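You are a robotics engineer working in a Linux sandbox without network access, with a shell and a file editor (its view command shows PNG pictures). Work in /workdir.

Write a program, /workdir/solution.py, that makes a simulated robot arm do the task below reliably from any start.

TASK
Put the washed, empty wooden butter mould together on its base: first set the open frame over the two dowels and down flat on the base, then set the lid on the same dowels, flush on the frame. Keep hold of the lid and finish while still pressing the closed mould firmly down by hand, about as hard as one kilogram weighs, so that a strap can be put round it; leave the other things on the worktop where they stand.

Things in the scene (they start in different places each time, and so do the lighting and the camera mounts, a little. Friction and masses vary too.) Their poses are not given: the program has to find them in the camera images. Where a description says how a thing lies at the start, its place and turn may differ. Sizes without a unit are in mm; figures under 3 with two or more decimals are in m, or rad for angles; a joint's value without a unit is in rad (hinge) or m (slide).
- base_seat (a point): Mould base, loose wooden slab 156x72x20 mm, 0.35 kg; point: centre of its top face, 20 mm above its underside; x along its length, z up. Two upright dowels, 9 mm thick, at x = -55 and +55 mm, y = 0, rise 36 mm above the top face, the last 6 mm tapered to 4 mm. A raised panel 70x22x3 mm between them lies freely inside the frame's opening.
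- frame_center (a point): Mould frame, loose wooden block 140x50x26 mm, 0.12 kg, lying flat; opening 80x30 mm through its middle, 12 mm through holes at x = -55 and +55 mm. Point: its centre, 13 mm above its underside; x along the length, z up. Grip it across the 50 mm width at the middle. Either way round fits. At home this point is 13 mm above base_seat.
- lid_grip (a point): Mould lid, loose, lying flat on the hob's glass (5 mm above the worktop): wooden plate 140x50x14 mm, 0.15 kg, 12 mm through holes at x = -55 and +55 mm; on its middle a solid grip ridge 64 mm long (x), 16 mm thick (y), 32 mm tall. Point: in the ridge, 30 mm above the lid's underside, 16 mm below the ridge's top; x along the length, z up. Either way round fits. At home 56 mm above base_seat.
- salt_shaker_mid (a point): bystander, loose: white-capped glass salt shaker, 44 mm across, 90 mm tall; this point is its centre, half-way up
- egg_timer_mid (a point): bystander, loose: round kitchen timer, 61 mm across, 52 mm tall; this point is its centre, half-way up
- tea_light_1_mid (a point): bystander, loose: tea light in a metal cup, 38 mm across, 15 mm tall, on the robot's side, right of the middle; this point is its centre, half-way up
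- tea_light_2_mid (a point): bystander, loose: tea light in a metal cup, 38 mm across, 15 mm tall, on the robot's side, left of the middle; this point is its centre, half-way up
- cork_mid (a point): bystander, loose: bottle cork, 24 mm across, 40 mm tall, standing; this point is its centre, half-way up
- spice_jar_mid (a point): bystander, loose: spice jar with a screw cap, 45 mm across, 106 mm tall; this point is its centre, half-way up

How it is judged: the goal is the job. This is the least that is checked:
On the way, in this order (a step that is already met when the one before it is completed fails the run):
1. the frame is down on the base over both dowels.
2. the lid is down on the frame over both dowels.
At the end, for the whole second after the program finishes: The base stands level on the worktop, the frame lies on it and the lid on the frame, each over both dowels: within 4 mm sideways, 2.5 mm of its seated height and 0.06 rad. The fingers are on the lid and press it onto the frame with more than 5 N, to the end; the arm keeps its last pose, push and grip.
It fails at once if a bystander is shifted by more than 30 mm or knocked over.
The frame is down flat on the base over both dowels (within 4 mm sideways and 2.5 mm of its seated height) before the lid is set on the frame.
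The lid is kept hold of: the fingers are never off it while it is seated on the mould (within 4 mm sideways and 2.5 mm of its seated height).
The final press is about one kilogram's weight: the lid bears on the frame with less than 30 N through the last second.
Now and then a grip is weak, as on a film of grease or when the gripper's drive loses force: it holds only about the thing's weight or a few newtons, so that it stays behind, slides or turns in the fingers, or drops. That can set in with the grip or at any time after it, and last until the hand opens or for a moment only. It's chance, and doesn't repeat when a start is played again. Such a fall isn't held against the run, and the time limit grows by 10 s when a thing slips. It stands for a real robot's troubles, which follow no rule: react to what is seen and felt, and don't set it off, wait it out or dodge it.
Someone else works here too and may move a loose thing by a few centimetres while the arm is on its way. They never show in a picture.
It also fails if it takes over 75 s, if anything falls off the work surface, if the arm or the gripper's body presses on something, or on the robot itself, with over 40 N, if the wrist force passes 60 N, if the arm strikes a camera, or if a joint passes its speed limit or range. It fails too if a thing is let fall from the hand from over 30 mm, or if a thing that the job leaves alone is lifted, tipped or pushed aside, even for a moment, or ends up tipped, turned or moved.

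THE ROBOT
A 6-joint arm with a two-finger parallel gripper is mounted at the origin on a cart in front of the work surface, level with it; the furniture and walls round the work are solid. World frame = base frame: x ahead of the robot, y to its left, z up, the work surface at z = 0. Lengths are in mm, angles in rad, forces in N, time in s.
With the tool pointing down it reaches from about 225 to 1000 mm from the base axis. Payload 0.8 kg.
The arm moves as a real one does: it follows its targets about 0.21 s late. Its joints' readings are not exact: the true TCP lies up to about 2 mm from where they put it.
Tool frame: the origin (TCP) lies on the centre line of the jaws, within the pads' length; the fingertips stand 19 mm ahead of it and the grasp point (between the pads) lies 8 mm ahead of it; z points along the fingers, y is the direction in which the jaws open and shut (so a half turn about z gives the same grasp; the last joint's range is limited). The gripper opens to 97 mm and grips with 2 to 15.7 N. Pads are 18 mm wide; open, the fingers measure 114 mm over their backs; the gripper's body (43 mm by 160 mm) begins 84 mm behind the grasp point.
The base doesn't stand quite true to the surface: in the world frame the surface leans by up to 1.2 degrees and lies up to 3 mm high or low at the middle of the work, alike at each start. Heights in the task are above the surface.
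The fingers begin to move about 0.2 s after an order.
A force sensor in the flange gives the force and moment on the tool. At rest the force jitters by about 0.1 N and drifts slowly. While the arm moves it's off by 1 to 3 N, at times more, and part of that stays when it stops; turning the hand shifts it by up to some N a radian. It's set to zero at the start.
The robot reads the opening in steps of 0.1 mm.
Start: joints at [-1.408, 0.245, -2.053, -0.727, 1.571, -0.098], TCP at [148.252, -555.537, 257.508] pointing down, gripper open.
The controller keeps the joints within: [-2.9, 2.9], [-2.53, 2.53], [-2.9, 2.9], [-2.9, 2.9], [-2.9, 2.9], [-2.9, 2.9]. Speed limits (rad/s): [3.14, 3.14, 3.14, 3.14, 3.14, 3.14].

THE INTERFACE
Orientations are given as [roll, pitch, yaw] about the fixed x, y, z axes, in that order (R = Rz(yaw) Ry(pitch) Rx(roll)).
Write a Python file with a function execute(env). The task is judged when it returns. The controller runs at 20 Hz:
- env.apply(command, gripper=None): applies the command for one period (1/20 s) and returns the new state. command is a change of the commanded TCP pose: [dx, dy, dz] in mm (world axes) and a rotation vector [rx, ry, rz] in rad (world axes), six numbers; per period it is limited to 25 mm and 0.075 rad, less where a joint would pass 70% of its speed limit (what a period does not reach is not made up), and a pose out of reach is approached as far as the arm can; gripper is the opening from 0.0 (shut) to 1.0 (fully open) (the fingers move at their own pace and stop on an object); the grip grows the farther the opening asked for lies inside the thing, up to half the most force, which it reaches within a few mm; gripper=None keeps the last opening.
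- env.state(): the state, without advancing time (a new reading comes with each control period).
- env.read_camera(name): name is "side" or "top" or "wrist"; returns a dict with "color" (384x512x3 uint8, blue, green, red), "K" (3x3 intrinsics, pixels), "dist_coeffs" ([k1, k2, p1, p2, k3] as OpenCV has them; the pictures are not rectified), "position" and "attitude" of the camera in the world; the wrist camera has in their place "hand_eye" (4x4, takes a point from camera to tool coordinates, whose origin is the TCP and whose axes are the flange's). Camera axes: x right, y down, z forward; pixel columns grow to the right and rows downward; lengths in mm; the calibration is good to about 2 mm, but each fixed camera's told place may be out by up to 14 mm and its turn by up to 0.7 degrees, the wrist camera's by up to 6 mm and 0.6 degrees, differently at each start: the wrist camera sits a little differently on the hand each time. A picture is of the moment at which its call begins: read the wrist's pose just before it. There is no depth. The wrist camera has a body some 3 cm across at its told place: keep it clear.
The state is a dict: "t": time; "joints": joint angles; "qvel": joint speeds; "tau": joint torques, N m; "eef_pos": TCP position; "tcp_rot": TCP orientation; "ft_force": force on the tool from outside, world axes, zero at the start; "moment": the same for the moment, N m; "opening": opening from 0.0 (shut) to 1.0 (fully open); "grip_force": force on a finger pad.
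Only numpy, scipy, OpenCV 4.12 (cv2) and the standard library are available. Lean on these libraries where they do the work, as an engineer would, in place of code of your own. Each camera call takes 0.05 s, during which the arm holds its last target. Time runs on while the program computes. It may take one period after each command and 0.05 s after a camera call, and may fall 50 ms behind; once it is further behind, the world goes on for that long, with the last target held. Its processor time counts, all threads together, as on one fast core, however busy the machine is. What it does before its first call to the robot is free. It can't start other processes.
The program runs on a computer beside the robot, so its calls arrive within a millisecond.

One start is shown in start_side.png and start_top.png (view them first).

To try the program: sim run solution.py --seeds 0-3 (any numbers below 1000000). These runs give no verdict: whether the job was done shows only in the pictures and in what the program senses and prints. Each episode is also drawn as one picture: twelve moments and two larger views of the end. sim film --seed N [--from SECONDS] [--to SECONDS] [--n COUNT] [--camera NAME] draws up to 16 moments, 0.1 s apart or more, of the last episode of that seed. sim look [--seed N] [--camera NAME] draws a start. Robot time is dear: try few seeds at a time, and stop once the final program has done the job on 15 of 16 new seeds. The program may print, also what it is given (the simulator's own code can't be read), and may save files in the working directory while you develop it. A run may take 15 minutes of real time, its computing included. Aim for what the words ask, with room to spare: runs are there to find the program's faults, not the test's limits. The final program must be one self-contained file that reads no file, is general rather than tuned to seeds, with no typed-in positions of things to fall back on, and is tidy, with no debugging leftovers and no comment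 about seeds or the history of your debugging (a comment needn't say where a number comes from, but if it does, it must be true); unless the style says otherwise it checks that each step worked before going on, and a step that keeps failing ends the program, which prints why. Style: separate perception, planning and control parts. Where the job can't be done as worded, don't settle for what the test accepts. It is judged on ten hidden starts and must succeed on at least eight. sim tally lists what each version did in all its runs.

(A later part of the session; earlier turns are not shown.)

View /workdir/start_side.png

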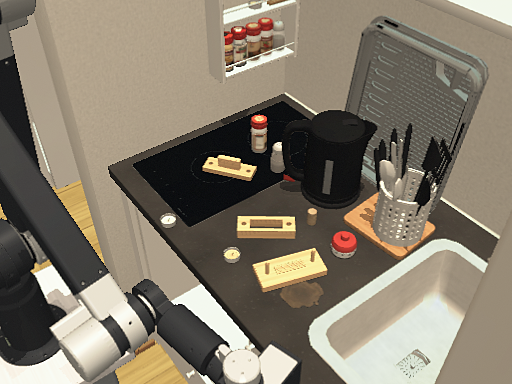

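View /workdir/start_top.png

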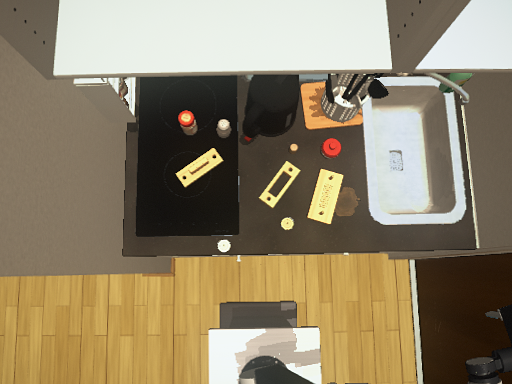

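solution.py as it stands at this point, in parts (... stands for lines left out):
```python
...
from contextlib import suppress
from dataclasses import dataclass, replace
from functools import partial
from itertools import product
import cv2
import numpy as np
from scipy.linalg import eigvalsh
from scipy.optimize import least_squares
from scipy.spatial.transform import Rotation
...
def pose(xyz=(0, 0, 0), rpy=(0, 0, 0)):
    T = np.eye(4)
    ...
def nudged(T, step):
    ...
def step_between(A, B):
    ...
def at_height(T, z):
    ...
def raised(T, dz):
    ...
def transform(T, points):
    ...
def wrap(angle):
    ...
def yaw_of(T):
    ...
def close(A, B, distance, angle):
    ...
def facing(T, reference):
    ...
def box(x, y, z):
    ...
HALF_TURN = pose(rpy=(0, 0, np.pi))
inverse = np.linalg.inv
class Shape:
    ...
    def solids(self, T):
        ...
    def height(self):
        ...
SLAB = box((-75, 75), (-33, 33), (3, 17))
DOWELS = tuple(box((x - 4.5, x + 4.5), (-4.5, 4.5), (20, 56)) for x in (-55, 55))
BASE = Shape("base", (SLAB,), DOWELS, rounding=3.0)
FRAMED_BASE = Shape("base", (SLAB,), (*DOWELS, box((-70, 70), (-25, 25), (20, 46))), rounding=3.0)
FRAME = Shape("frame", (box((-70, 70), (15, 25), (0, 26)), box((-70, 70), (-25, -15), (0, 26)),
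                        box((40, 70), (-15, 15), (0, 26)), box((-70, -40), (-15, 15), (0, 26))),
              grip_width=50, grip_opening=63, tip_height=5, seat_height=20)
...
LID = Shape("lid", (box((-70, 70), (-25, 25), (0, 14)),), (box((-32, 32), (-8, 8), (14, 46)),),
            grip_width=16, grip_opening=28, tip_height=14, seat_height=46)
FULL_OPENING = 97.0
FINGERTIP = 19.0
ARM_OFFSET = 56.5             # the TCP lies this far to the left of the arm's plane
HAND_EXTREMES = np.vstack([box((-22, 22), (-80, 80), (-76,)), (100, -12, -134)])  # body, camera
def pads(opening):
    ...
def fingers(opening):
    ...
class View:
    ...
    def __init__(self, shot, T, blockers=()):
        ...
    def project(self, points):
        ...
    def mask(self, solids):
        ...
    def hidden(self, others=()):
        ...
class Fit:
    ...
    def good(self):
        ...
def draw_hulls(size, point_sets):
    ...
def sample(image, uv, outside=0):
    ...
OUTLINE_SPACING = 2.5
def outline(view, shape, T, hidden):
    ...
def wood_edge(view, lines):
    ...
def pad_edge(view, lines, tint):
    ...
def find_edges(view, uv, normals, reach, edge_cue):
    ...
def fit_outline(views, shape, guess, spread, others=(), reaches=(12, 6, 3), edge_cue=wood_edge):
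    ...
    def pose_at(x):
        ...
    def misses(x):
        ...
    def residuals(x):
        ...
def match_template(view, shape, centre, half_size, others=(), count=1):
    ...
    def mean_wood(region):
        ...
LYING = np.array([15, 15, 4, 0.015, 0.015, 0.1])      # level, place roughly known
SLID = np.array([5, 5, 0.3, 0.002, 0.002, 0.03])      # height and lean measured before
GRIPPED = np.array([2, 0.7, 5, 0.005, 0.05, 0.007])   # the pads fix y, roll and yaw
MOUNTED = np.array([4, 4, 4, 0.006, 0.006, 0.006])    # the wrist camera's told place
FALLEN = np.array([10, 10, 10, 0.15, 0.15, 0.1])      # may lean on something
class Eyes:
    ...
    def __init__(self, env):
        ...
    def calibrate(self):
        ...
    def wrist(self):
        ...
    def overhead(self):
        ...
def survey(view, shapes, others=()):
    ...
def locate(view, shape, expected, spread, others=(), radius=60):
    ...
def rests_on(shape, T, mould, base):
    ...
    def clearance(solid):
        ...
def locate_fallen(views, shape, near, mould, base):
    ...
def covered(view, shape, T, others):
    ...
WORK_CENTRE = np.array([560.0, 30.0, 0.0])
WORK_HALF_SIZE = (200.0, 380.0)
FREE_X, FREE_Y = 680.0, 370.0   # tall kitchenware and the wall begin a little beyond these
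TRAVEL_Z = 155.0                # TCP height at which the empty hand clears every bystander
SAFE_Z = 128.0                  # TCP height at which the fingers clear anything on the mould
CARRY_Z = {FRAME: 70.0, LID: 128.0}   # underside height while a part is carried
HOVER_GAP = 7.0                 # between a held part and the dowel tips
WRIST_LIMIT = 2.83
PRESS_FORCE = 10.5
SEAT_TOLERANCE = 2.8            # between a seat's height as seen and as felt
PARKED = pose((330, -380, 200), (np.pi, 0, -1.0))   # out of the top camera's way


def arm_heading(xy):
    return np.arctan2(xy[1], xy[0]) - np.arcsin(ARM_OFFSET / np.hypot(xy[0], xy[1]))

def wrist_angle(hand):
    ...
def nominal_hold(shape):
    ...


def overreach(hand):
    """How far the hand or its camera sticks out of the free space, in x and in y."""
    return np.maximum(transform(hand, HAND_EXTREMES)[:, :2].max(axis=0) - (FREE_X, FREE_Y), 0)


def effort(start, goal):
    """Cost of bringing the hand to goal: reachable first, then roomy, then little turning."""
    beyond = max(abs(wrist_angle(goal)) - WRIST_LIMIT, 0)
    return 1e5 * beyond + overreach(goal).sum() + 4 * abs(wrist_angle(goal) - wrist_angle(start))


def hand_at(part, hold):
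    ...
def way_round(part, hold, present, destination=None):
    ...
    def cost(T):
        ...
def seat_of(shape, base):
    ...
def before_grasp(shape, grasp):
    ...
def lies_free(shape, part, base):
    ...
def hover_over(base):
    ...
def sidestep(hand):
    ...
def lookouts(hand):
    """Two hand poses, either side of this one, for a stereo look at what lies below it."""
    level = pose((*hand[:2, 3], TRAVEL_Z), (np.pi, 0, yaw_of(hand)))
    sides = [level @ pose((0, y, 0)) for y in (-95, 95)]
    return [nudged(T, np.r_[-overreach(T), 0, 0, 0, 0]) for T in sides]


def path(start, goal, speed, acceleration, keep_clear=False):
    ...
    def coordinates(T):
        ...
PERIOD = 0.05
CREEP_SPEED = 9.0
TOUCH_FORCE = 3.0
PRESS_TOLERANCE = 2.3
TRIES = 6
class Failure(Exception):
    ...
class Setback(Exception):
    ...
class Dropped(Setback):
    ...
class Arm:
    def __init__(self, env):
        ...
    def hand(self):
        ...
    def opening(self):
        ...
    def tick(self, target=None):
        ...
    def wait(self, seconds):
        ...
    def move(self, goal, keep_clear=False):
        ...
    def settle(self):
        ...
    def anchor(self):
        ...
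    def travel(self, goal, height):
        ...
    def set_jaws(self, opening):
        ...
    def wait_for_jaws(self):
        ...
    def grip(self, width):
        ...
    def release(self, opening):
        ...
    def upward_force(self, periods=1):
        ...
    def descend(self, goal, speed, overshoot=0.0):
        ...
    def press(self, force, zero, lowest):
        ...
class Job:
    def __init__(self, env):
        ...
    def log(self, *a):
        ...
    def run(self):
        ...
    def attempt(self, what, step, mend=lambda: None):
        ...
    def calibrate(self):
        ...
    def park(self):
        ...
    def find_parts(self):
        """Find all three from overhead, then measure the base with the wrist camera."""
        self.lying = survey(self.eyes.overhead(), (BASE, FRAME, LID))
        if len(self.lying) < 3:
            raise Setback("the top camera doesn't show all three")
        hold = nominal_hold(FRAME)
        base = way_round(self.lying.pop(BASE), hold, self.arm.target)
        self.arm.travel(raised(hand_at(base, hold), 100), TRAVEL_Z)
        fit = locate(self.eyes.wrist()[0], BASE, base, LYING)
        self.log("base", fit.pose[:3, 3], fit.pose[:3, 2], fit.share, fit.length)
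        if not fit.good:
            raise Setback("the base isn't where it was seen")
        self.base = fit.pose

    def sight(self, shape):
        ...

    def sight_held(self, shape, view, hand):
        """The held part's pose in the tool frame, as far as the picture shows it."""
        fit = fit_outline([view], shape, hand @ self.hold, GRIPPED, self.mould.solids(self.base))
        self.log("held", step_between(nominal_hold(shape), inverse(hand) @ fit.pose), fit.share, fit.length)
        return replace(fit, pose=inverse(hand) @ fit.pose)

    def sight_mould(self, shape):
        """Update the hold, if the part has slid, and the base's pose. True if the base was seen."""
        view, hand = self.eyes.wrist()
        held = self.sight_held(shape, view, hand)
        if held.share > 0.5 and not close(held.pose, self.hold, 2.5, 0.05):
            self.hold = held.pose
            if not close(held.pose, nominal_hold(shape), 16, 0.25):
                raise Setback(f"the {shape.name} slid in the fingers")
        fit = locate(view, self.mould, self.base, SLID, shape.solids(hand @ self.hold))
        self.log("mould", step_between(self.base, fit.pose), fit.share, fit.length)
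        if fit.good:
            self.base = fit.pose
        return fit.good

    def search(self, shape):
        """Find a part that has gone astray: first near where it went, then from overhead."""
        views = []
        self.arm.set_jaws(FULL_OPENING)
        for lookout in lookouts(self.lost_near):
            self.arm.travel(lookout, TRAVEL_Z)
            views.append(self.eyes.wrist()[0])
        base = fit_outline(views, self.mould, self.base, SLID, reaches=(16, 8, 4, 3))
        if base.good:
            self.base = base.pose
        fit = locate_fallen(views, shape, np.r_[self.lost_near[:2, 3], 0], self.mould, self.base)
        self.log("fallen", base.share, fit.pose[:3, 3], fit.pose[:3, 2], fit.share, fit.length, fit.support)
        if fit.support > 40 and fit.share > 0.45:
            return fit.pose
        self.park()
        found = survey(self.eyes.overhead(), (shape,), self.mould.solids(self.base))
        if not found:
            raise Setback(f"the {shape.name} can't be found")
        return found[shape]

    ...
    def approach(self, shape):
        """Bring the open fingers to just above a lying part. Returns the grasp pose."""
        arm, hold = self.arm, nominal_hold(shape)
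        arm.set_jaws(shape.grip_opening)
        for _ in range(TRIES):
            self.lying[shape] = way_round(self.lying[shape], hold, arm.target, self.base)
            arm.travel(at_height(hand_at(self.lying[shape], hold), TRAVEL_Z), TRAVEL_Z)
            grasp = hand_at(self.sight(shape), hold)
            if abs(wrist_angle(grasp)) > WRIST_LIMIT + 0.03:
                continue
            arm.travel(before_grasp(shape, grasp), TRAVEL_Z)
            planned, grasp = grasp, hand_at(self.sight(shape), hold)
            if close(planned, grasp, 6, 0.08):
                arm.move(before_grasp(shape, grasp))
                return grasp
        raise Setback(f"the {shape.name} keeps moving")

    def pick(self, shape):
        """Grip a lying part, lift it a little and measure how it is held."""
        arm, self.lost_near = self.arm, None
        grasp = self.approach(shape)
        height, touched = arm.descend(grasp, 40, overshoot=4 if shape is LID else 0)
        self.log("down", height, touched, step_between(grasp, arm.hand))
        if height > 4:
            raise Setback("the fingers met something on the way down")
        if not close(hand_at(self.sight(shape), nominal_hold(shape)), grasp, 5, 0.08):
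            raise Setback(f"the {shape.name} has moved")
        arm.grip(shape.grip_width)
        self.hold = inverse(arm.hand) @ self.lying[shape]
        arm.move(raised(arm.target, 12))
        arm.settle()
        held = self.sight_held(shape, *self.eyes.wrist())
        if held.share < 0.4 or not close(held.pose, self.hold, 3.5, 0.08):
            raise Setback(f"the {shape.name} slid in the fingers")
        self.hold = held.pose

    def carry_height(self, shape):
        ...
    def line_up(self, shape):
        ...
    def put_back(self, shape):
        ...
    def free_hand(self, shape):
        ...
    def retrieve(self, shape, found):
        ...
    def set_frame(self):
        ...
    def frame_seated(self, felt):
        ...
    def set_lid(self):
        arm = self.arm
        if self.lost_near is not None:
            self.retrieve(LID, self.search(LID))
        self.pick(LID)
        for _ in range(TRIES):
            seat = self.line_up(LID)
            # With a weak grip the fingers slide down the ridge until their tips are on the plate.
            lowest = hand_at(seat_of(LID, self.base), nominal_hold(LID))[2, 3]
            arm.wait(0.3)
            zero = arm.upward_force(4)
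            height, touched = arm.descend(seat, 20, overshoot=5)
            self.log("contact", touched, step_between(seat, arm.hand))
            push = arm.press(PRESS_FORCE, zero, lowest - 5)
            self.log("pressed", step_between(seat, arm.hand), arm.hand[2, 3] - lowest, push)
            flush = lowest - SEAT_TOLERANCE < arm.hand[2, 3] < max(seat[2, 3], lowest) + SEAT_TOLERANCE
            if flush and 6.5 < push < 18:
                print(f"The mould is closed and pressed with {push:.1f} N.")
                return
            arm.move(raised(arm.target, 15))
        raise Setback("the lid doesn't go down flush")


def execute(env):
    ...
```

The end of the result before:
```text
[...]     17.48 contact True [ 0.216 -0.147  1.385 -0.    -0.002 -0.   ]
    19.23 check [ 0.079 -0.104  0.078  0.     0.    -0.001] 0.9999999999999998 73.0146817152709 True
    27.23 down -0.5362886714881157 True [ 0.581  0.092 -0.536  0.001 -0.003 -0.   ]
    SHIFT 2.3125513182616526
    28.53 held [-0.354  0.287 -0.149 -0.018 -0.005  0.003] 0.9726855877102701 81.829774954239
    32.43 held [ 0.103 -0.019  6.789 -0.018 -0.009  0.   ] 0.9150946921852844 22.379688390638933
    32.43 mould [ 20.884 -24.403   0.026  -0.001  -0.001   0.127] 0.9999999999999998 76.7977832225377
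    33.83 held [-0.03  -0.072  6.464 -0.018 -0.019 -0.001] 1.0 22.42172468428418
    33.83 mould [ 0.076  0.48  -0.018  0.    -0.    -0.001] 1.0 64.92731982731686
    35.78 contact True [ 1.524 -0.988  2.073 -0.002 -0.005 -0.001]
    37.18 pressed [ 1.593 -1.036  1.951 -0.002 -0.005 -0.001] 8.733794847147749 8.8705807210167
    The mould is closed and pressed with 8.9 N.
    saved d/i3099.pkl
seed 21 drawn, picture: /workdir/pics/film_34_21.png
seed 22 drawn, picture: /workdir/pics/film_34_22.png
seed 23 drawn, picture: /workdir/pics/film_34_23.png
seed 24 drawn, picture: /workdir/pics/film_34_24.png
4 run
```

```bash
cd /workdir; cat > t5.py <<'E'
from solution import *
import pickle
o=pickle.load(open('d/p0.pkl','rb'));ims=[]
for n,dx in(('top',7.5),('side',-14)):
    c=o[n];v=View(c,pose(c['position']-(dx,0,0),c['attitude']))
    im=cv2.resize(v.colour.astype('u1'),None,fx=5,fy=5,interpolation=cv2.INTER_CUBIC)
    B=box((690,900),(350,415),(240,480));uv=(v.project(B)[0]+.5)*5
    for i in range(8):
        for j in range(i):
            if (B[i]!=B[j]).sum()==1: cv2.line(im,tuple(uv[i].astype(int)),tuple(uv[j].astype(int)),(0,255,0),1)
    ims.append(im[150:850,100:900] if n=='top' else im[0:700,900:1700])
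cv2.imwrite('m.png',np.hstack(ims))
E
python3 t5.py
```

View /workdir/m.png

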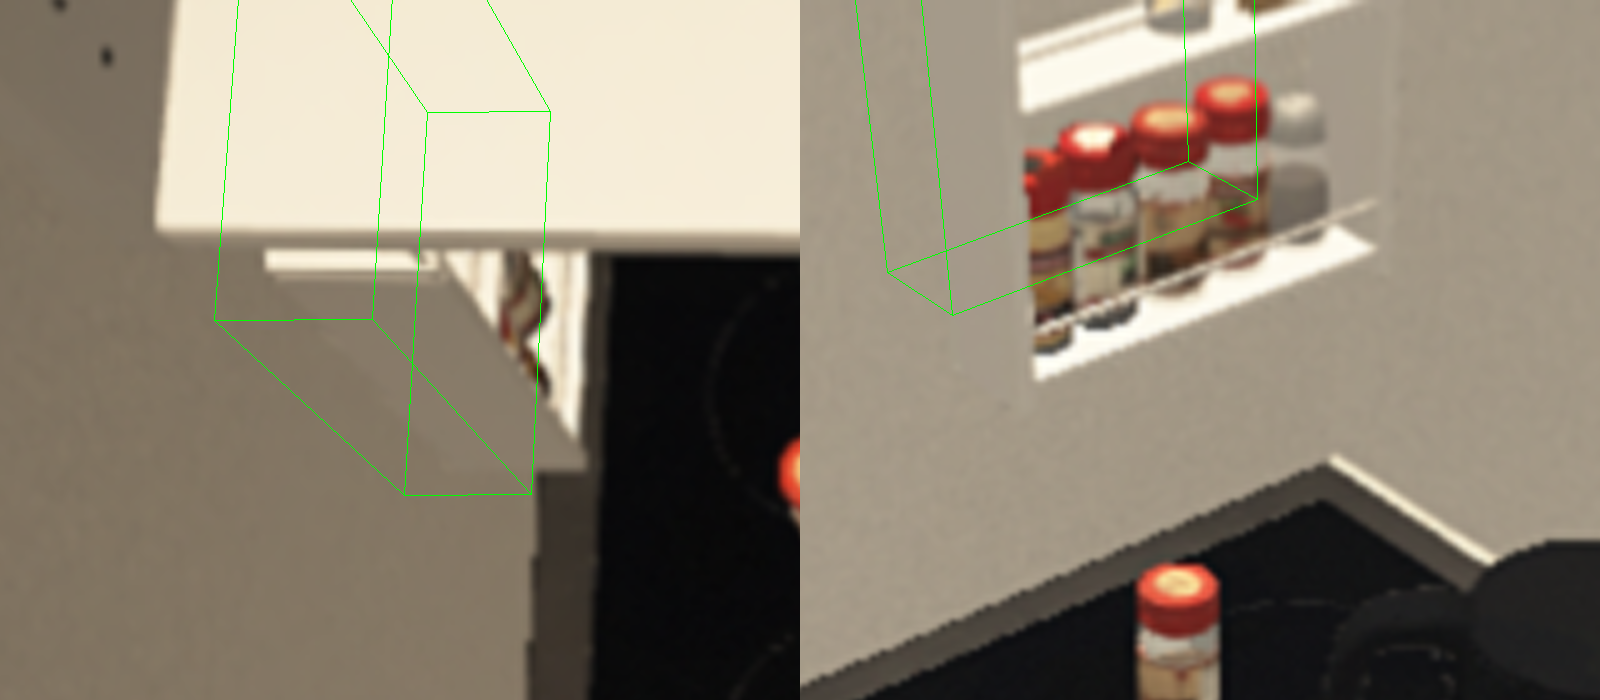

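```bash
cd /workdir; cp solution.py v3.py; python3 - <<'E'
import re
s=open('solution.py').read()
def rep(a,b,n=1):
    global s
    assert s.count(a)==n,(a,s.count(a))
    s=s.replace(a,b)
def span(a,b,new):
    global s
    i=s.index(a);j=s.index(b,i);s=s[:i]+new+s[j:]
rep("def effort(",'''def drawn_in(hand):
    """The hand pose, shifted back into the free space."""
    return nudged(hand, np.r_[-overreach(hand), 0, 0, 0, 0])


def effort(''')
rep('''    sides = [level @ pose((0, y, 0)) for y in (-95, 95)]
    return [nudged(T, np.r_[-overreach(T), 0, 0, 0, 0]) for T in sides]''','''    return [drawn_in(level @ pose((0, y, 0))) for y in (-95, 95)]''')
rep("travel(raised(hand_at(base, hold), 100), TRAVEL_Z)","travel(drawn_in(at_height(hand_at(base, hold), SAFE_Z)), TRAVEL_Z)")
rep("travel(at_height(hand_at(self.lying[shape], hold), TRAVEL_Z), TRAVEL_Z)","travel(drawn_in(at_height(hand_at(self.lying[shape], hold), TRAVEL_Z)), TRAVEL_Z)")
rep("SEAT_TOLERANCE = 2.8","SEAT_TOLERANCE = 3.5")
span("    def sight_mould","    def search",'''    def sight_mould(self, shape):
        """Update the base's pose, and the hold if the part has slid. True if the base was seen."""
        view, hand = self.eyes.wrist()
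        fit = locate(view, self.mould, self.base, SLID, shape.solids(hand @ self.hold))
        if not fit.good:
            return False
        self.base = fit.pose
        held = self.sight_held(shape, view, hand)
        if held.share > 0.55 and not close(held.pose, self.hold, 2.5, 0.05):
            self.hold = held.pose
            if not close(held.pose, nominal_hold(shape), 16, 0.25):
                raise Setback(f"the {shape.name} slid in the fingers")
        return True

''')
span("    def log(","    def run(","")
s=re.sub(r'\n +self\.log\(.*','',s)
s=re.sub(r'\n +print\("(calib|survey)".*','',s)
s=re.sub(r'\n +np\.set_printoptions.*','',s)
rep("height, touched = arm.descend(grasp, 40","height, _ = arm.descend(grasp, 40")
rep("height, touched = arm.descend(seat, 20","arm.descend(seat, 20")
open('solution.py','w').write(s)
E
cat solution.py; awk 'length>105' solution.py
```

```text
"""Assemble the butter mould: frame over the base's dowels, lid on top, then press.

Units are mm, rad, N and s. Poses are 4x4 matrices. A part's origin is the middle
of its underside, with x along its length and z up.
"""
from contextlib import suppress
from dataclasses import dataclass, replace
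from functools import partial
from itertools import product

import cv2
import numpy as np
from scipy.linalg import eigvalsh
from scipy.optimize import least_squares
from scipy.spatial.transform import Rotation

cv2.setNumThreads(1)


# ------------------------------------------------------------------ geometry

def pose(xyz=(0, 0, 0), rpy=(0, 0, 0)):
    T = np.eye(4)
    T[:3, :3] = Rotation.from_euler("xyz", rpy).as_matrix()
    T[:3, 3] = xyz
    return T


def nudged(T, step):
    """T shifted by step[:3] and turned about its origin by step[3:], in the outer axes."""
    out = T.copy()
    out[:3, :3] = cv2.Rodrigues(np.asarray(step[3:], float))[0] @ T[:3, :3]
    out[:3, 3] += step[:3]
    return out


def step_between(A, B):
    """The step for which nudged(A, step) is B."""
    turn = Rotation.from_matrix(B[:3, :3] @ A[:3, :3].T).as_rotvec()
    return np.r_[B[:3, 3] - A[:3, 3], turn]


def at_height(T, z):
    out = T.copy()
    out[2, 3] = z
    return out


def raised(T, dz):
    return at_height(T, T[2, 3] + dz)


def transform(T, points):
    return np.asarray(points, float) @ T[:3, :3].T + T[:3, 3]


def wrap(angle):
    return (angle + np.pi) % (2 * np.pi) - np.pi


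def yaw_of(T):
    return np.arctan2(T[1, 0], T[0, 0])


def close(A, B, distance, angle):
    step = step_between(A, B)
    return np.linalg.norm(step[:3]) < distance and np.linalg.norm(step[3:]) < angle


def facing(T, reference):
    """The part pose T, turned end for end if that points it more like reference."""
    return T if T[:3, 0] @ reference[:3, 0] >= 0 else T @ HALF_TURN


def box(x, y, z):
    return np.array(list(product(x, y, z)), float)


HALF_TURN = pose(rpy=(0, 0, np.pi))
inverse = np.linalg.inv


# ------------------------------------------------------------------ parts and hand

@dataclass(frozen=True, eq=False)
class Shape:
    name: str
    boxes: tuple              # solids whose outlines are fitted
    trim: tuple = ()          # solids that only hide things
    rounding: float = 0.0     # edge radius; the boxes are smaller by this much
    grip_width: float = 0.0
    grip_opening: float = 0.0
    tip_height: float = 0.0   # fingertips above the underside when gripped
    seat_height: float = 0.0  # underside above the base's underside when assembled

    def solids(self, T):
        return [transform(T, b) for b in self.boxes + self.trim]

    @property
    def height(self):
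        return max(b[:, 2].max() for b in self.boxes + self.trim)


SLAB = box((-75, 75), (-33, 33), (3, 17))
DOWELS = tuple(box((x - 4.5, x + 4.5), (-4.5, 4.5), (20, 56)) for x in (-55, 55))
BASE = Shape("base", (SLAB,), DOWELS, rounding=3.0)
FRAMED_BASE = Shape("base", (SLAB,), (*DOWELS, box((-70, 70), (-25, 25), (20, 46))), rounding=3.0)
FRAME = Shape("frame", (box((-70, 70), (15, 25), (0, 26)), box((-70, 70), (-25, -15), (0, 26)),
                        box((40, 70), (-15, 15), (0, 26)), box((-70, -40), (-15, 15), (0, 26))),
              grip_width=50, grip_opening=63, tip_height=5, seat_height=20)
# The lid is gripped with the fingertips on its plate, so the press doesn't rely on friction.
LID = Shape("lid", (box((-70, 70), (-25, 25), (0, 14)),), (box((-32, 32), (-8, 8), (14, 46)),),
            grip_width=16, grip_opening=28, tip_height=14, seat_height=46)

FULL_OPENING = 97.0
FINGERTIP = 19.0
ARM_OFFSET = 56.5             # the TCP lies this far to the left of the arm's plane
HAND_EXTREMES = np.vstack([box((-22, 22), (-80, 80), (-76,)), (100, -12, -134)])  # body, camera


def pads(opening):
    """The blue finger pads, in the tool frame."""
    y = opening / 2
    return Shape("pads", tuple(box((-8.5, 8.5), (s * y, s * (y + 3)), (-32, 18.6)) for s in (-1, 1)))


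def fingers(opening):
    """Generous hulls round the two fingers and their carriages, in the tool frame."""
    hulls, y = [], opening / 2
    for s in (-1, 1):
        hulls.append(np.vstack([box((-10, 10), (s * y, s * (y + 9)), (FINGERTIP + 1,)),
                                box((-14, 14), (s * y, s * (y + 14)), (-76,))]))
        hulls.append(box((-19, 19), (s * y, s * (y + 29)), (-80, -69)))
    return hulls


# ------------------------------------------------------------------ perception

class View:
    """One rectified picture, the camera's pose, and what is known to block its sight."""

    def __init__(self, shot, T, blockers=()):
        self.K, self.T, self.blockers = shot["K"], T, list(blockers)
        image = cv2.undistort(shot["color"], shot["K"], shot["dist_coeffs"])
        self.colour = cv2.GaussianBlur(image.astype(np.float32), (0, 0), 0.6)
        b, g, r = cv2.split(self.colour)
        overexposed = 2 * np.clip(g - 235, 0, 20)
        self.wood = np.clip((r - b - 25 + overexposed) / np.clip(r / 6, 14, 30), 0, 1)
        self.pale = np.clip((g - 40) / 120, 0, 1)

    def project(self, points):
        """Pixel positions, and pixels per mm there."""
        q = (points - self.T[:3, 3]) @ self.T[:3, :3]
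        scale = self.K[0, 0] / np.maximum(q[:, 2], 1.0)
        return q[:, :2] * scale[:, None] + self.K[:2, 2], scale

    def mask(self, solids):
        return draw_hulls(self.wood.shape, [self.project(s)[0] for s in solids])

    def hidden(self, others=()):
        """Pixels that can't be trusted to show a part's outline against the worktop."""
        mask = self.mask(self.blockers + list(others))
        return cv2.dilate(cv2.rectangle(mask, (0, 0), np.subtract(mask.shape[::-1], 1), 1, 7),
                          np.ones((7, 7), np.uint8))


@dataclass
class Fit:
    pose: np.ndarray
    share: float    # share of the outline in sight that was found, in the worst direction
    length: float   # length of outline found, in the worst direction
    support: float  # length found less length missed

    @property
    def good(self):
        return self.share > 0.45 and self.length > 9


def draw_hulls(size, point_sets):
    mask = np.zeros(size, np.uint8)
    for points in point_sets:
        cv2.fillConvexPoly(mask, cv2.convexHull(np.round(points * 16).astype(np.int32)), 1, shift=4)
    return mask


def sample(image, uv, outside=0):
    return cv2.remap(image, uv.astype(np.float32), None, cv2.INTER_LINEAR, borderValue=outside)


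OUTLINE_SPACING = 2.5


def outline(view, shape, T, hidden):
    """Visible outline points: in the part's frame, in pixels, and their outward normals."""
    points, normals = [np.empty((0, 3))], [np.empty((0, 2))]
    for corners in shape.boxes:
        uv = view.project(transform(T, corners))[0]
        hull = cv2.convexHull(uv.astype(np.float32), returnPoints=False).ravel()
        for i, j in zip(hull, np.roll(hull, -1)):
            du, dv = uv[j] - uv[i]
            pixels = np.hypot(du, dv)
            count = int(min(np.linalg.norm(corners[j] - corners[i]) / OUTLINE_SPACING, pixels))
            if pixels > 6:
                points.append(np.linspace(corners[i], corners[j], count + 2)[1:-1])
                normals.append(np.tile([dv / pixels, -du / pixels], (count, 1)))
    points, normals = np.vstack(points), np.vstack(normals)
    uv, scale = view.project(transform(T, points))
    uv += normals * (shape.rounding * scale)[:, None]
    if not len(points):
        return points, uv, normals
    free = sample(view.mask(shape.solids(T)), (uv + 3 * normals)[None])[0] == 0
    free &= sample(hidden, uv[None], outside=1)[0] == 0
    return points[free], uv[free], normals[free]


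def wood_edge(view, lines):
    """Contrast along each search line, and how much it looks like wood ending there."""
    wood, colour = sample(view.wood, lines), sample(view.colour, lines)
    ends = np.clip(wood[:, 2:-6] - wood[:, 7:-1], 0, 1)
    change = colour[:, 3:-5] - colour[:, 5:-3]
    contrast = np.linalg.norm(change, axis=2) / 1.5
    return contrast, (ends + 0.12) * contrast * ((ends > 0.5) | (change.sum(axis=2) > 0))


def pad_edge(view, lines, tint):
    """Contrast along each search line, and how much it looks like a pad bluer than tint ending."""
    colour = sample(view.colour, lines)
    blue = colour[..., 0] - colour[..., 2]
    contrast = np.maximum(blue[:, 3:-5] - blue[:, 5:-3], 0)
    return contrast, contrast * (blue[:, :-8] > tint)


def find_edges(view, uv, normals, reach, edge_cue):
    """The likeliest edge within reach pixels of each point, and whether it is distinct."""
    offsets = np.arange(-reach - 2, reach + 2.01, 0.5)
    contrast, score = edge_cue(view, uv[:, None] + normals[:, None] * offsets[:, None])
    offsets = offsets[4:-4]
    best = np.argmax(np.sqrt(score) * (1 - 0.4 * (offsets / reach) ** 2), axis=1)
    best, rows = best.clip(1, len(offsets) - 2), np.arange(len(uv))
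    a, b, c = (contrast[rows, best + k] for k in (-1, 0, 1))
    peak = offsets[best] + 0.5 * np.clip(0.5 * (c - a) / np.maximum(2 * b - a - c, 1e-6), -1, 1)
    return uv + normals * peak[:, None], score[rows, best] > 3


def fit_outline(views, shape, guess, spread, others=(), reaches=(12, 6, 3), edge_cue=wood_edge):
    """Refine a pose against pictures. spread is the guess's uncertainty in its own axes."""
    hidden = [view.hidden(others) for view in views]
    x = np.zeros(6)

    def pose_at(x):
        return guess @ nudged(np.eye(4), x * spread)

    def misses(x):
        T, out = pose_at(x), []
        for view, points, found, normals in edges:
            uv, scale = view.project(transform(T, points))
            out.append(((uv - found) * normals).sum(axis=1) + shape.rounding * scale)
        return np.concatenate(out)

    def residuals(x):
        miss = misses(x) * 6 / reach
        return np.r_[np.sign(miss) * np.sqrt(np.log1p(miss ** 2) * reach / 6), x]

    for reach in reaches:
        edges, expected = [], np.zeros((2, 2))
        for view, mask in zip(views, hidden):
            points, uv, normals = outline(view, shape, pose_at(x), mask)
            if len(points) >= 8:
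                expected += normals.T @ normals
                found, distinct = find_edges(view, uv, normals, reach, edge_cue)
                edges.append((view, points[distinct], found[distinct], normals[distinct]))
        if not edges:
            return Fit(guess, 1.0, 0.0, 0.0)
        x = least_squares(residuals, x, method="lm", max_nfev=70, xtol=1e-3, ftol=1e-3).x
    hits = np.vstack([normals for *_, normals in edges])[np.abs(misses(x)) < 1.2]
    seen = hits.T @ hits
    share = eigvalsh(seen + np.eye(2), expected + np.eye(2))[0] if abs(x[2]) < 4 else 0.0
    return Fit(pose_at(x), share, max(eigvalsh(seen)[0], 0) * OUTLINE_SPACING,
               (2 * len(hits) - expected.trace()) * OUTLINE_SPACING)


def match_template(view, shape, centre, half_size, others=(), count=1):
    """The best distinct (score, pose) of a level part within half_size (x, y) of centre.

    The picture is warped to a plan view; a good match has wood inside the part's
    silhouette and none in a ring round it, counting only what is in sight.
    """
    cell, half = 3.0, 36
    cells = np.ceil(np.divide(half_size, cell)).astype(int) + half
    corner = np.r_[centre[:2] - cells * cell, centre[2] + 20]
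    plane = np.column_stack([(cell, 0, 0), (0, cell, 0), corner - view.T[:3, 3]])
    to_plan = inverse(view.K @ view.T[:3, :3].T @ plane)
    in_sight = (view.hidden(others) == 0).astype(np.float32)
    wood, in_sight = (cv2.warpPerspective(image, to_plan, tuple(2 * cells + 1))
                      for image in (view.wood * view.pale * in_sight, in_sight))

    def mean_wood(region):
        weights = (region / region.sum()).astype(np.float32)
        total, area = (cv2.matchTemplate(plan, weights, cv2.TM_CCORR) for plan in (wood, in_sight))
        return (total + 0.015) / (area + 0.04)

    matches = []
    for yaw in np.arange(0, np.pi, np.pi / 36):
        solids = [view.project(s)[0] for s in shape.solids(pose(centre, (0, 0, yaw)))]
        inside = draw_hulls((2 * half + 1,) * 2,
                            [cv2.perspectiveTransform(s[None], to_plan)[0] - cells + half for s in solids])
        ring = cv2.dilate(inside, np.ones((7, 7), np.uint8)) - inside
        _, score, _, at = cv2.minMaxLoc(mean_wood(inside) - mean_wood(ring))
        matches.append((score, pose(centre + np.r_[(at - cells + half) * cell, 0], (0, 0, yaw))))
    best = []
    for score, T in sorted(matches, key=lambda m: -m[0]):
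        if len(best) < count and not any(close(facing(T, B), B, 15, 0.2) for _, B in best):
            best.append((score, T))
    return best


LYING = np.array([15, 15, 4, 0.015, 0.015, 0.1])      # level, place roughly known
SLID = np.array([5, 5, 0.3, 0.002, 0.002, 0.03])      # height and lean measured before
GRIPPED = np.array([2, 0.7, 5, 0.005, 0.05, 0.007])   # the pads fix y, roll and yaw
MOUNTED = np.array([4, 4, 4, 0.006, 0.006, 0.006])    # the wrist camera's told place
FALLEN = np.array([10, 10, 10, 0.15, 0.15, 0.1])      # may lean on something


class Eyes:
    """The cameras, and the wrist camera's place on the hand."""

    def __init__(self, env):
        self.env = env
        self.hand_eye = None

    def calibrate(self):
        """Correct the wrist camera's told place by where it sees the finger pads."""
        opening = self.env.state()["opening"] * FULL_OPENING
        shot = self.env.read_camera("wrist")
        view, told = View(shot, np.eye(4)), inverse(shot["hand_eye"])
        fits = [fit_outline([view], pads(opening), told, MOUNTED, reaches=(20, 10, 5, 3),
                            edge_cue=partial(pad_edge, tint=tint)) for tint in (7, 0, -6)]
        fit = max(fits, key=lambda f: f.support)
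        self.hand_eye = inverse(fit.pose)
        return fit.good

    def wrist(self):
        """A wrist picture, and the hand's pose when it was taken."""
        state = self.env.state()
        shot = self.env.read_camera("wrist")
        hand = pose(state["eef_pos"], state["tcp_rot"])
        blockers = [transform(hand, f) for f in fingers(state["opening"] * FULL_OPENING)]
        return View(shot, hand @ self.hand_eye, blockers), hand

    def overhead(self):
        shot = self.env.read_camera("top")
        return View(shot, pose(shot["position"], shot["attitude"]))


def survey(view, shapes, others=()):
    """Rough poses of parts anywhere in the work area, the surest first; unseen ones are left out."""
    found, others = {}, list(others)
    for _ in shapes:
        matches = {shape: match_template(view, shape, WORK_CENTRE, WORK_HALF_SIZE, others)[0]
                   for shape in shapes if shape not in found}
        shape = max(matches, key=lambda s: matches[s][0])
        score, T = matches[shape]
        if score < 0.45:
            break
        found[shape] = T
        others += shape.solids(T)
    return found


def locate(view, shape, expected, spread, others=(), radius=60):
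< truncated lines 371-628 >
...     if abs(self.opening - width) > 3:
            raise Setback(f"the jaws stopped at {self.opening:.1f} mm instead of {width} mm")
        self.held_width = width

    def release(self, opening):
        self.held_width = None
        self.set_jaws(opening)
        self.wait_for_jaws()

    def upward_force(self, periods=1):
        readings = [self.state["ft_force"][2]]
        for _ in range(periods - 1):
            self.tick()
            readings.append(self.state["ft_force"][2])
        return np.mean(readings)

    def descend(self, goal, speed, overshoot=0.0):
        """Go straight down to goal, then creep overshoot farther; stop at a touch.

        Returns the height above goal at which the hand stopped, and whether it touched.
        """
        zero = self.upward_force(3)
        start, step = self.target, step_between(self.target, goal)
        drop = max(-step[2], 1.0)
        slow_from = drop - 4 if overshoot else drop
        depths = np.r_[np.arange(0, slow_from, speed * PERIOD),
                       np.arange(slow_from, drop + overshoot, CREEP_SPEED * PERIOD),
                       np.full(7, drop + overshoot)]
        touches = 0
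        for depth in depths:
            self.tick(raised(nudged(start, step * np.clip(depth / drop, 0, 1)), min(drop - depth, 0)))
            excess = self.upward_force() - zero
            touches = touches + 1 if excess > TOUCH_FORCE else 0
            if touches == 2 or excess > 2 * TOUCH_FORCE:
                self.tick(at_height(self.target, self.hand[2, 3]))
                return self.hand[2, 3] - goal[2, 3], True
        return self.hand[2, 3] - goal[2, 3], False

    def press(self, force, zero, lowest):
        """Push down with about force, and return the force that stays with the command at rest.

        The joints stick and slip, so the command is ramped until the force gets there
        and then left alone, instead of being servoed all the time.
        """
        for _ in range(6):
            self.wait(0.3)
            push = self.upward_force(6) - zero
            if abs(push - force) < PRESS_TOLERANCE:
                self.wait(0.6)
                push = self.upward_force(6) - zero
                if abs(push - force) < PRESS_TOLERANCE:
                    return push
            direction = np.sign(force - push)
            for _ in range(round(4 / PERIOD)):
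                push = self.upward_force() - zero
                if direction * (force - push) < 1 or self.hand[2, 3] < lowest:
                    break
                speed = CREEP_SPEED if push < force / 2 else 2.5
                self.tick(raised(self.target, -direction * speed * PERIOD))
        self.wait(0.5)
        return self.upward_force(6) - zero


# ------------------------------------------------------------------ the job

class Job:
    def __init__(self, env):
        self.arm, self.eyes = Arm(env), Eyes(env)
        self.base = None       # latest pose of the base
        self.mould = BASE      # what the base looks like so far
        self.lying = {}        # where each part last lay on the worktop
        self.lost_near = None  # where to look for a part that has gone astray
        self.hold = None       # pose of the held part in the tool frame

    def run(self):
        self.attempt("calibrating the wrist camera", self.calibrate, self.park)
        self.attempt("finding the parts", self.find_parts, self.park)
        self.arm.anchor()
        self.attempt("setting the frame", self.set_frame, lambda: self.free_hand(FRAME))
        self.mould, self.lost_near = FRAMED_BASE, None
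        self.attempt("setting the lid", self.set_lid, lambda: self.free_hand(LID))

    def attempt(self, what, step, mend=lambda: None):
        for _ in range(TRIES):
            try:
                return step()
            except Setback as trouble:
                print(f"{self.arm.state['t']:.1f} s, {what}: {trouble}")
                reason = trouble
                mend()
        raise Failure(f"{what} failed {TRIES} times, last because {reason}")

    # finding things

    def calibrate(self):
        if not self.eyes.calibrate():
            raise Setback("the finger pads can't be made out")

    def park(self):
        self.arm.travel(PARKED, TRAVEL_Z)

    def find_parts(self):
        """Find all three from overhead, then measure the base with the wrist camera."""
        self.lying = survey(self.eyes.overhead(), (BASE, FRAME, LID))
        if len(self.lying) < 3:
            raise Setback("the top camera doesn't show all three")
        hold = nominal_hold(FRAME)
        base = way_round(self.lying.pop(BASE), hold, self.arm.target)
        self.arm.travel(drawn_in(at_height(hand_at(base, hold), SAFE_Z)), TRAVEL_Z)
        fit = locate(self.eyes.wrist()[0], BASE, base, LYING)
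        if not fit.good:
            raise Setback("the base isn't where it was seen")
        self.base = fit.pose

    def sight(self, shape):
        """Update a lying part's pose from the wrist camera."""
        fit = locate(self.eyes.wrist()[0], shape, self.lying[shape], LYING, self.mould.solids(self.base))
        if not fit.good:
            self.lost_near = self.arm.hand
            raise Setback(f"the {shape.name} isn't where it was seen")
        self.lying[shape] = fit.pose
        return fit.pose

    def sight_held(self, shape, view, hand):
        """The held part's pose in the tool frame, as far as the picture shows it."""
        fit = fit_outline([view], shape, hand @ self.hold, GRIPPED, self.mould.solids(self.base))
        return replace(fit, pose=inverse(hand) @ fit.pose)

    def sight_mould(self, shape):
        """Update the base's pose, and the hold if the part has slid. True if the base was seen."""
        view, hand = self.eyes.wrist()
        fit = locate(view, self.mould, self.base, SLID, shape.solids(hand @ self.hold))
        if not fit.good:
            return False
        self.base = fit.pose
        held = self.sight_held(shape, view, hand)
        if held.share > 0.55 and not close(held.pose, self.hold, 2.5, 0.05):
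            self.hold = held.pose
            if not close(held.pose, nominal_hold(shape), 16, 0.25):
                raise Setback(f"the {shape.name} slid in the fingers")
        return True

    def search(self, shape):
        """Find a part that has gone astray: first near where it went, then from overhead."""
        views = []
        self.arm.set_jaws(FULL_OPENING)
        for lookout in lookouts(self.lost_near):
            self.arm.travel(lookout, TRAVEL_Z)
            views.append(self.eyes.wrist()[0])
        base = fit_outline(views, self.mould, self.base, SLID, reaches=(16, 8, 4, 3))
        if base.good:
            self.base = base.pose
        fit = locate_fallen(views, shape, np.r_[self.lost_near[:2, 3], 0], self.mould, self.base)
        if fit.support > 40 and fit.share > 0.45:
            return fit.pose
        self.park()
        found = survey(self.eyes.overhead(), (shape,), self.mould.solids(self.base))
        if not found:
            raise Setback(f"the {shape.name} can't be found")
        return found[shape]

    # handling a part

    def approach(self, shape):
        """Bring the open fingers to just above a lying part. Returns the grasp pose."""
        arm, hold = self.arm, nominal_hold(shape)
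        arm.set_jaws(shape.grip_opening)
        for _ in range(TRIES):
            self.lying[shape] = way_round(self.lying[shape], hold, arm.target, self.base)
            arm.travel(drawn_in(at_height(hand_at(self.lying[shape], hold), TRAVEL_Z)), TRAVEL_Z)
            grasp = hand_at(self.sight(shape), hold)
            if abs(wrist_angle(grasp)) > WRIST_LIMIT + 0.03:
                continue
            arm.travel(before_grasp(shape, grasp), TRAVEL_Z)
            planned, grasp = grasp, hand_at(self.sight(shape), hold)
            if close(planned, grasp, 6, 0.08):
                arm.move(before_grasp(shape, grasp))
                return grasp
        raise Setback(f"the {shape.name} keeps moving")

    def pick(self, shape):
        """Grip a lying part, lift it a little and measure how it is held."""
        arm, self.lost_near = self.arm, None
        grasp = self.approach(shape)
        height, _ = arm.descend(grasp, 40, overshoot=4 if shape is LID else 0)
        if height > 4:
            raise Setback("the fingers met something on the way down")
        if not close(hand_at(self.sight(shape), nominal_hold(shape)), grasp, 5, 0.08):
            raise Setback(f"the {shape.name} has moved")
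        arm.grip(shape.grip_width)
        self.hold = inverse(arm.hand) @ self.lying[shape]
        arm.move(raised(arm.target, 12))
        arm.settle()
        held = self.sight_held(shape, *self.eyes.wrist())
        if held.share < 0.4 or not close(held.pose, self.hold, 3.5, 0.08):
            raise Setback(f"the {shape.name} slid in the fingers")
        self.hold = held.pose

    def carry_height(self, shape):
        return CARRY_Z[shape] + self.hold[2, 3]

    def line_up(self, shape):
        """Bring the held part over the dowels. Returns the hand pose that seats it."""
        arm = self.arm
        for _ in range(TRIES):
            self.base = way_round(self.base, self.hold, arm.target)
            hover = hand_at(hover_over(self.base), self.hold)
            far = not close(arm.target, hover, 80, 0.6)
            arm.travel(hover, self.carry_height(shape) if far else hover[2, 3])
            if not self.sight_mould(shape):
                arm.move(sidestep(hover))
                arm.settle()
                if not self.sight_mould(shape):
                    raise Setback("the base can't be made out")
                continue
            seen_from, hover = hover, hand_at(hover_over(self.base), self.hold)
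            if close(seen_from, hover, 2.5, 0.025):
                arm.move(hover)
                return hand_at(seat_of(shape, self.base), self.hold)
        raise Setback(f"the {shape.name} can't be lined up with the dowels")

    def put_back(self, shape):
        """Set the held part down where it last lay, and let go."""
        arm = self.arm
        if close(arm.target, hand_at(self.lying[shape], self.hold), 25, 0.2):
            back = hand_at(self.lying[shape], self.hold)
        else:
            back = hand_at(way_round(self.lying[shape], self.hold, arm.target), self.hold)
            arm.travel(raised(back, 25), self.carry_height(shape) + 15)
        arm.descend(back, 25, overshoot=4)
        arm.release(shape.grip_opening)

    def free_hand(self, shape):
        """After a setback: leave the hand empty, open and up."""
        arm = self.arm
        if arm.held_width is not None:
            with suppress(Dropped):
                self.put_back(shape)
        if arm.dropped_at is not None:
            self.lost_near, arm.dropped_at = arm.dropped_at, None
        arm.release(shape.grip_opening)
        arm.move(at_height(arm.target, TRAVEL_Z))

    def retrieve(self, shape, found):
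        """Have a stray part lie level on the worktop again, lifting it clear of the mould if need be."""
        arm, self.hold = self.arm, nominal_hold(shape)
        if lies_free(shape, found, self.base):
            self.lying[shape] = found
            return
        if found[2, 2] < np.cos(0.75):
            raise Failure(f"the {shape.name} has toppled onto its side and can't be righted")
        grasp = hand_at(way_round(found, self.hold, arm.target), self.hold)
        arm.set_jaws(shape.grip_opening + 4)
        arm.travel(grasp @ pose((0, 0, (grasp[2, 3] - SAFE_Z) / -grasp[2, 2])), TRAVEL_Z)
        height, _ = arm.descend(grasp, 30)
        if height > shape.height - shape.tip_height - 4:
            raise Setback("the fingers met something on the way down")
        arm.grip(shape.grip_width)
        self.hold = raised(self.hold, height)
        self.put_back(shape)

    # the two steps

    def set_frame(self):
        arm = self.arm
        if self.lost_near is not None:
            if np.linalg.norm(self.lost_near[:2, 3] - self.base[:2, 3]) < 40 and self.frame_seated(felt=False):
                return
            self.retrieve(FRAME, self.search(FRAME))
        self.pick(FRAME)
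        for _ in range(TRIES):
            seat = self.line_up(FRAME)
            height, touched = arm.descend(seat, 28, overshoot=7)
            if height < 22:
                arm.release(FRAME.grip_opening)
                if self.frame_seated(felt=touched and abs(height) < SEAT_TOLERANCE):
                    return
                self.lost_near = seat
                raise Setback("the frame isn't flat on the base")
            arm.move(raised(arm.target, 15))
        raise Setback("the frame doesn't go onto the dowels")

    def frame_seated(self, felt):
        """Whether, by sight and by touch, the frame lies flat on the base over the dowels.

        Unless it was felt to land at the right height, the fingertips feel for its top.
        """
        arm, hold = self.arm, nominal_hold(FRAME)
        self.base = way_round(self.base, hold, arm.target)
        arm.travel(at_height(hand_at(self.base, hold), SAFE_Z), SAFE_Z)
        view = self.eyes.wrist()[0]
        base = locate(view, FRAMED_BASE, self.base, SLID)
        seat = seat_of(FRAME, base.pose)
        if not (base.good and covered(view, FRAME, seat, BASE.solids(base.pose))):
            return False
        self.base = base.pose
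        if felt:
            return True
        arm.release(31)
        on_top = hand_at(raised(seat, FRAME.height - FRAME.tip_height), hold)
        height, touched = arm.descend(on_top, 30, overshoot=4)
        return touched and abs(height) < SEAT_TOLERANCE

    def set_lid(self):
        arm = self.arm
        if self.lost_near is not None:
            self.retrieve(LID, self.search(LID))
        self.pick(LID)
        for _ in range(TRIES):
            seat = self.line_up(LID)
            # With a weak grip the fingers slide down the ridge until their tips are on the plate.
            lowest = hand_at(seat_of(LID, self.base), nominal_hold(LID))[2, 3]
            arm.wait(0.3)
            zero = arm.upward_force(4)
            arm.descend(seat, 20, overshoot=5)
            push = arm.press(PRESS_FORCE, zero, lowest - 5)
            flush = lowest - SEAT_TOLERANCE < arm.hand[2, 3] < max(seat[2, 3], lowest) + SEAT_TOLERANCE
            if flush and 6.5 < push < 18:
                print(f"The mould is closed and pressed with {push:.1f} N.")
                return
            arm.move(raised(arm.target, 15))
        raise Setback("the lid doesn't go down flush")


def execute(env):
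    try:
        Job(env).run()
    except Failure as trouble:
        print("Stopped:", trouble)
                            [cv2.perspectiveTransform(s[None], to_plan)[0] - cells + half for s in solids])
            if np.linalg.norm(self.lost_near[:2, 3] - self.base[:2, 3]) < 40 and self.frame_seated(felt=False):
```

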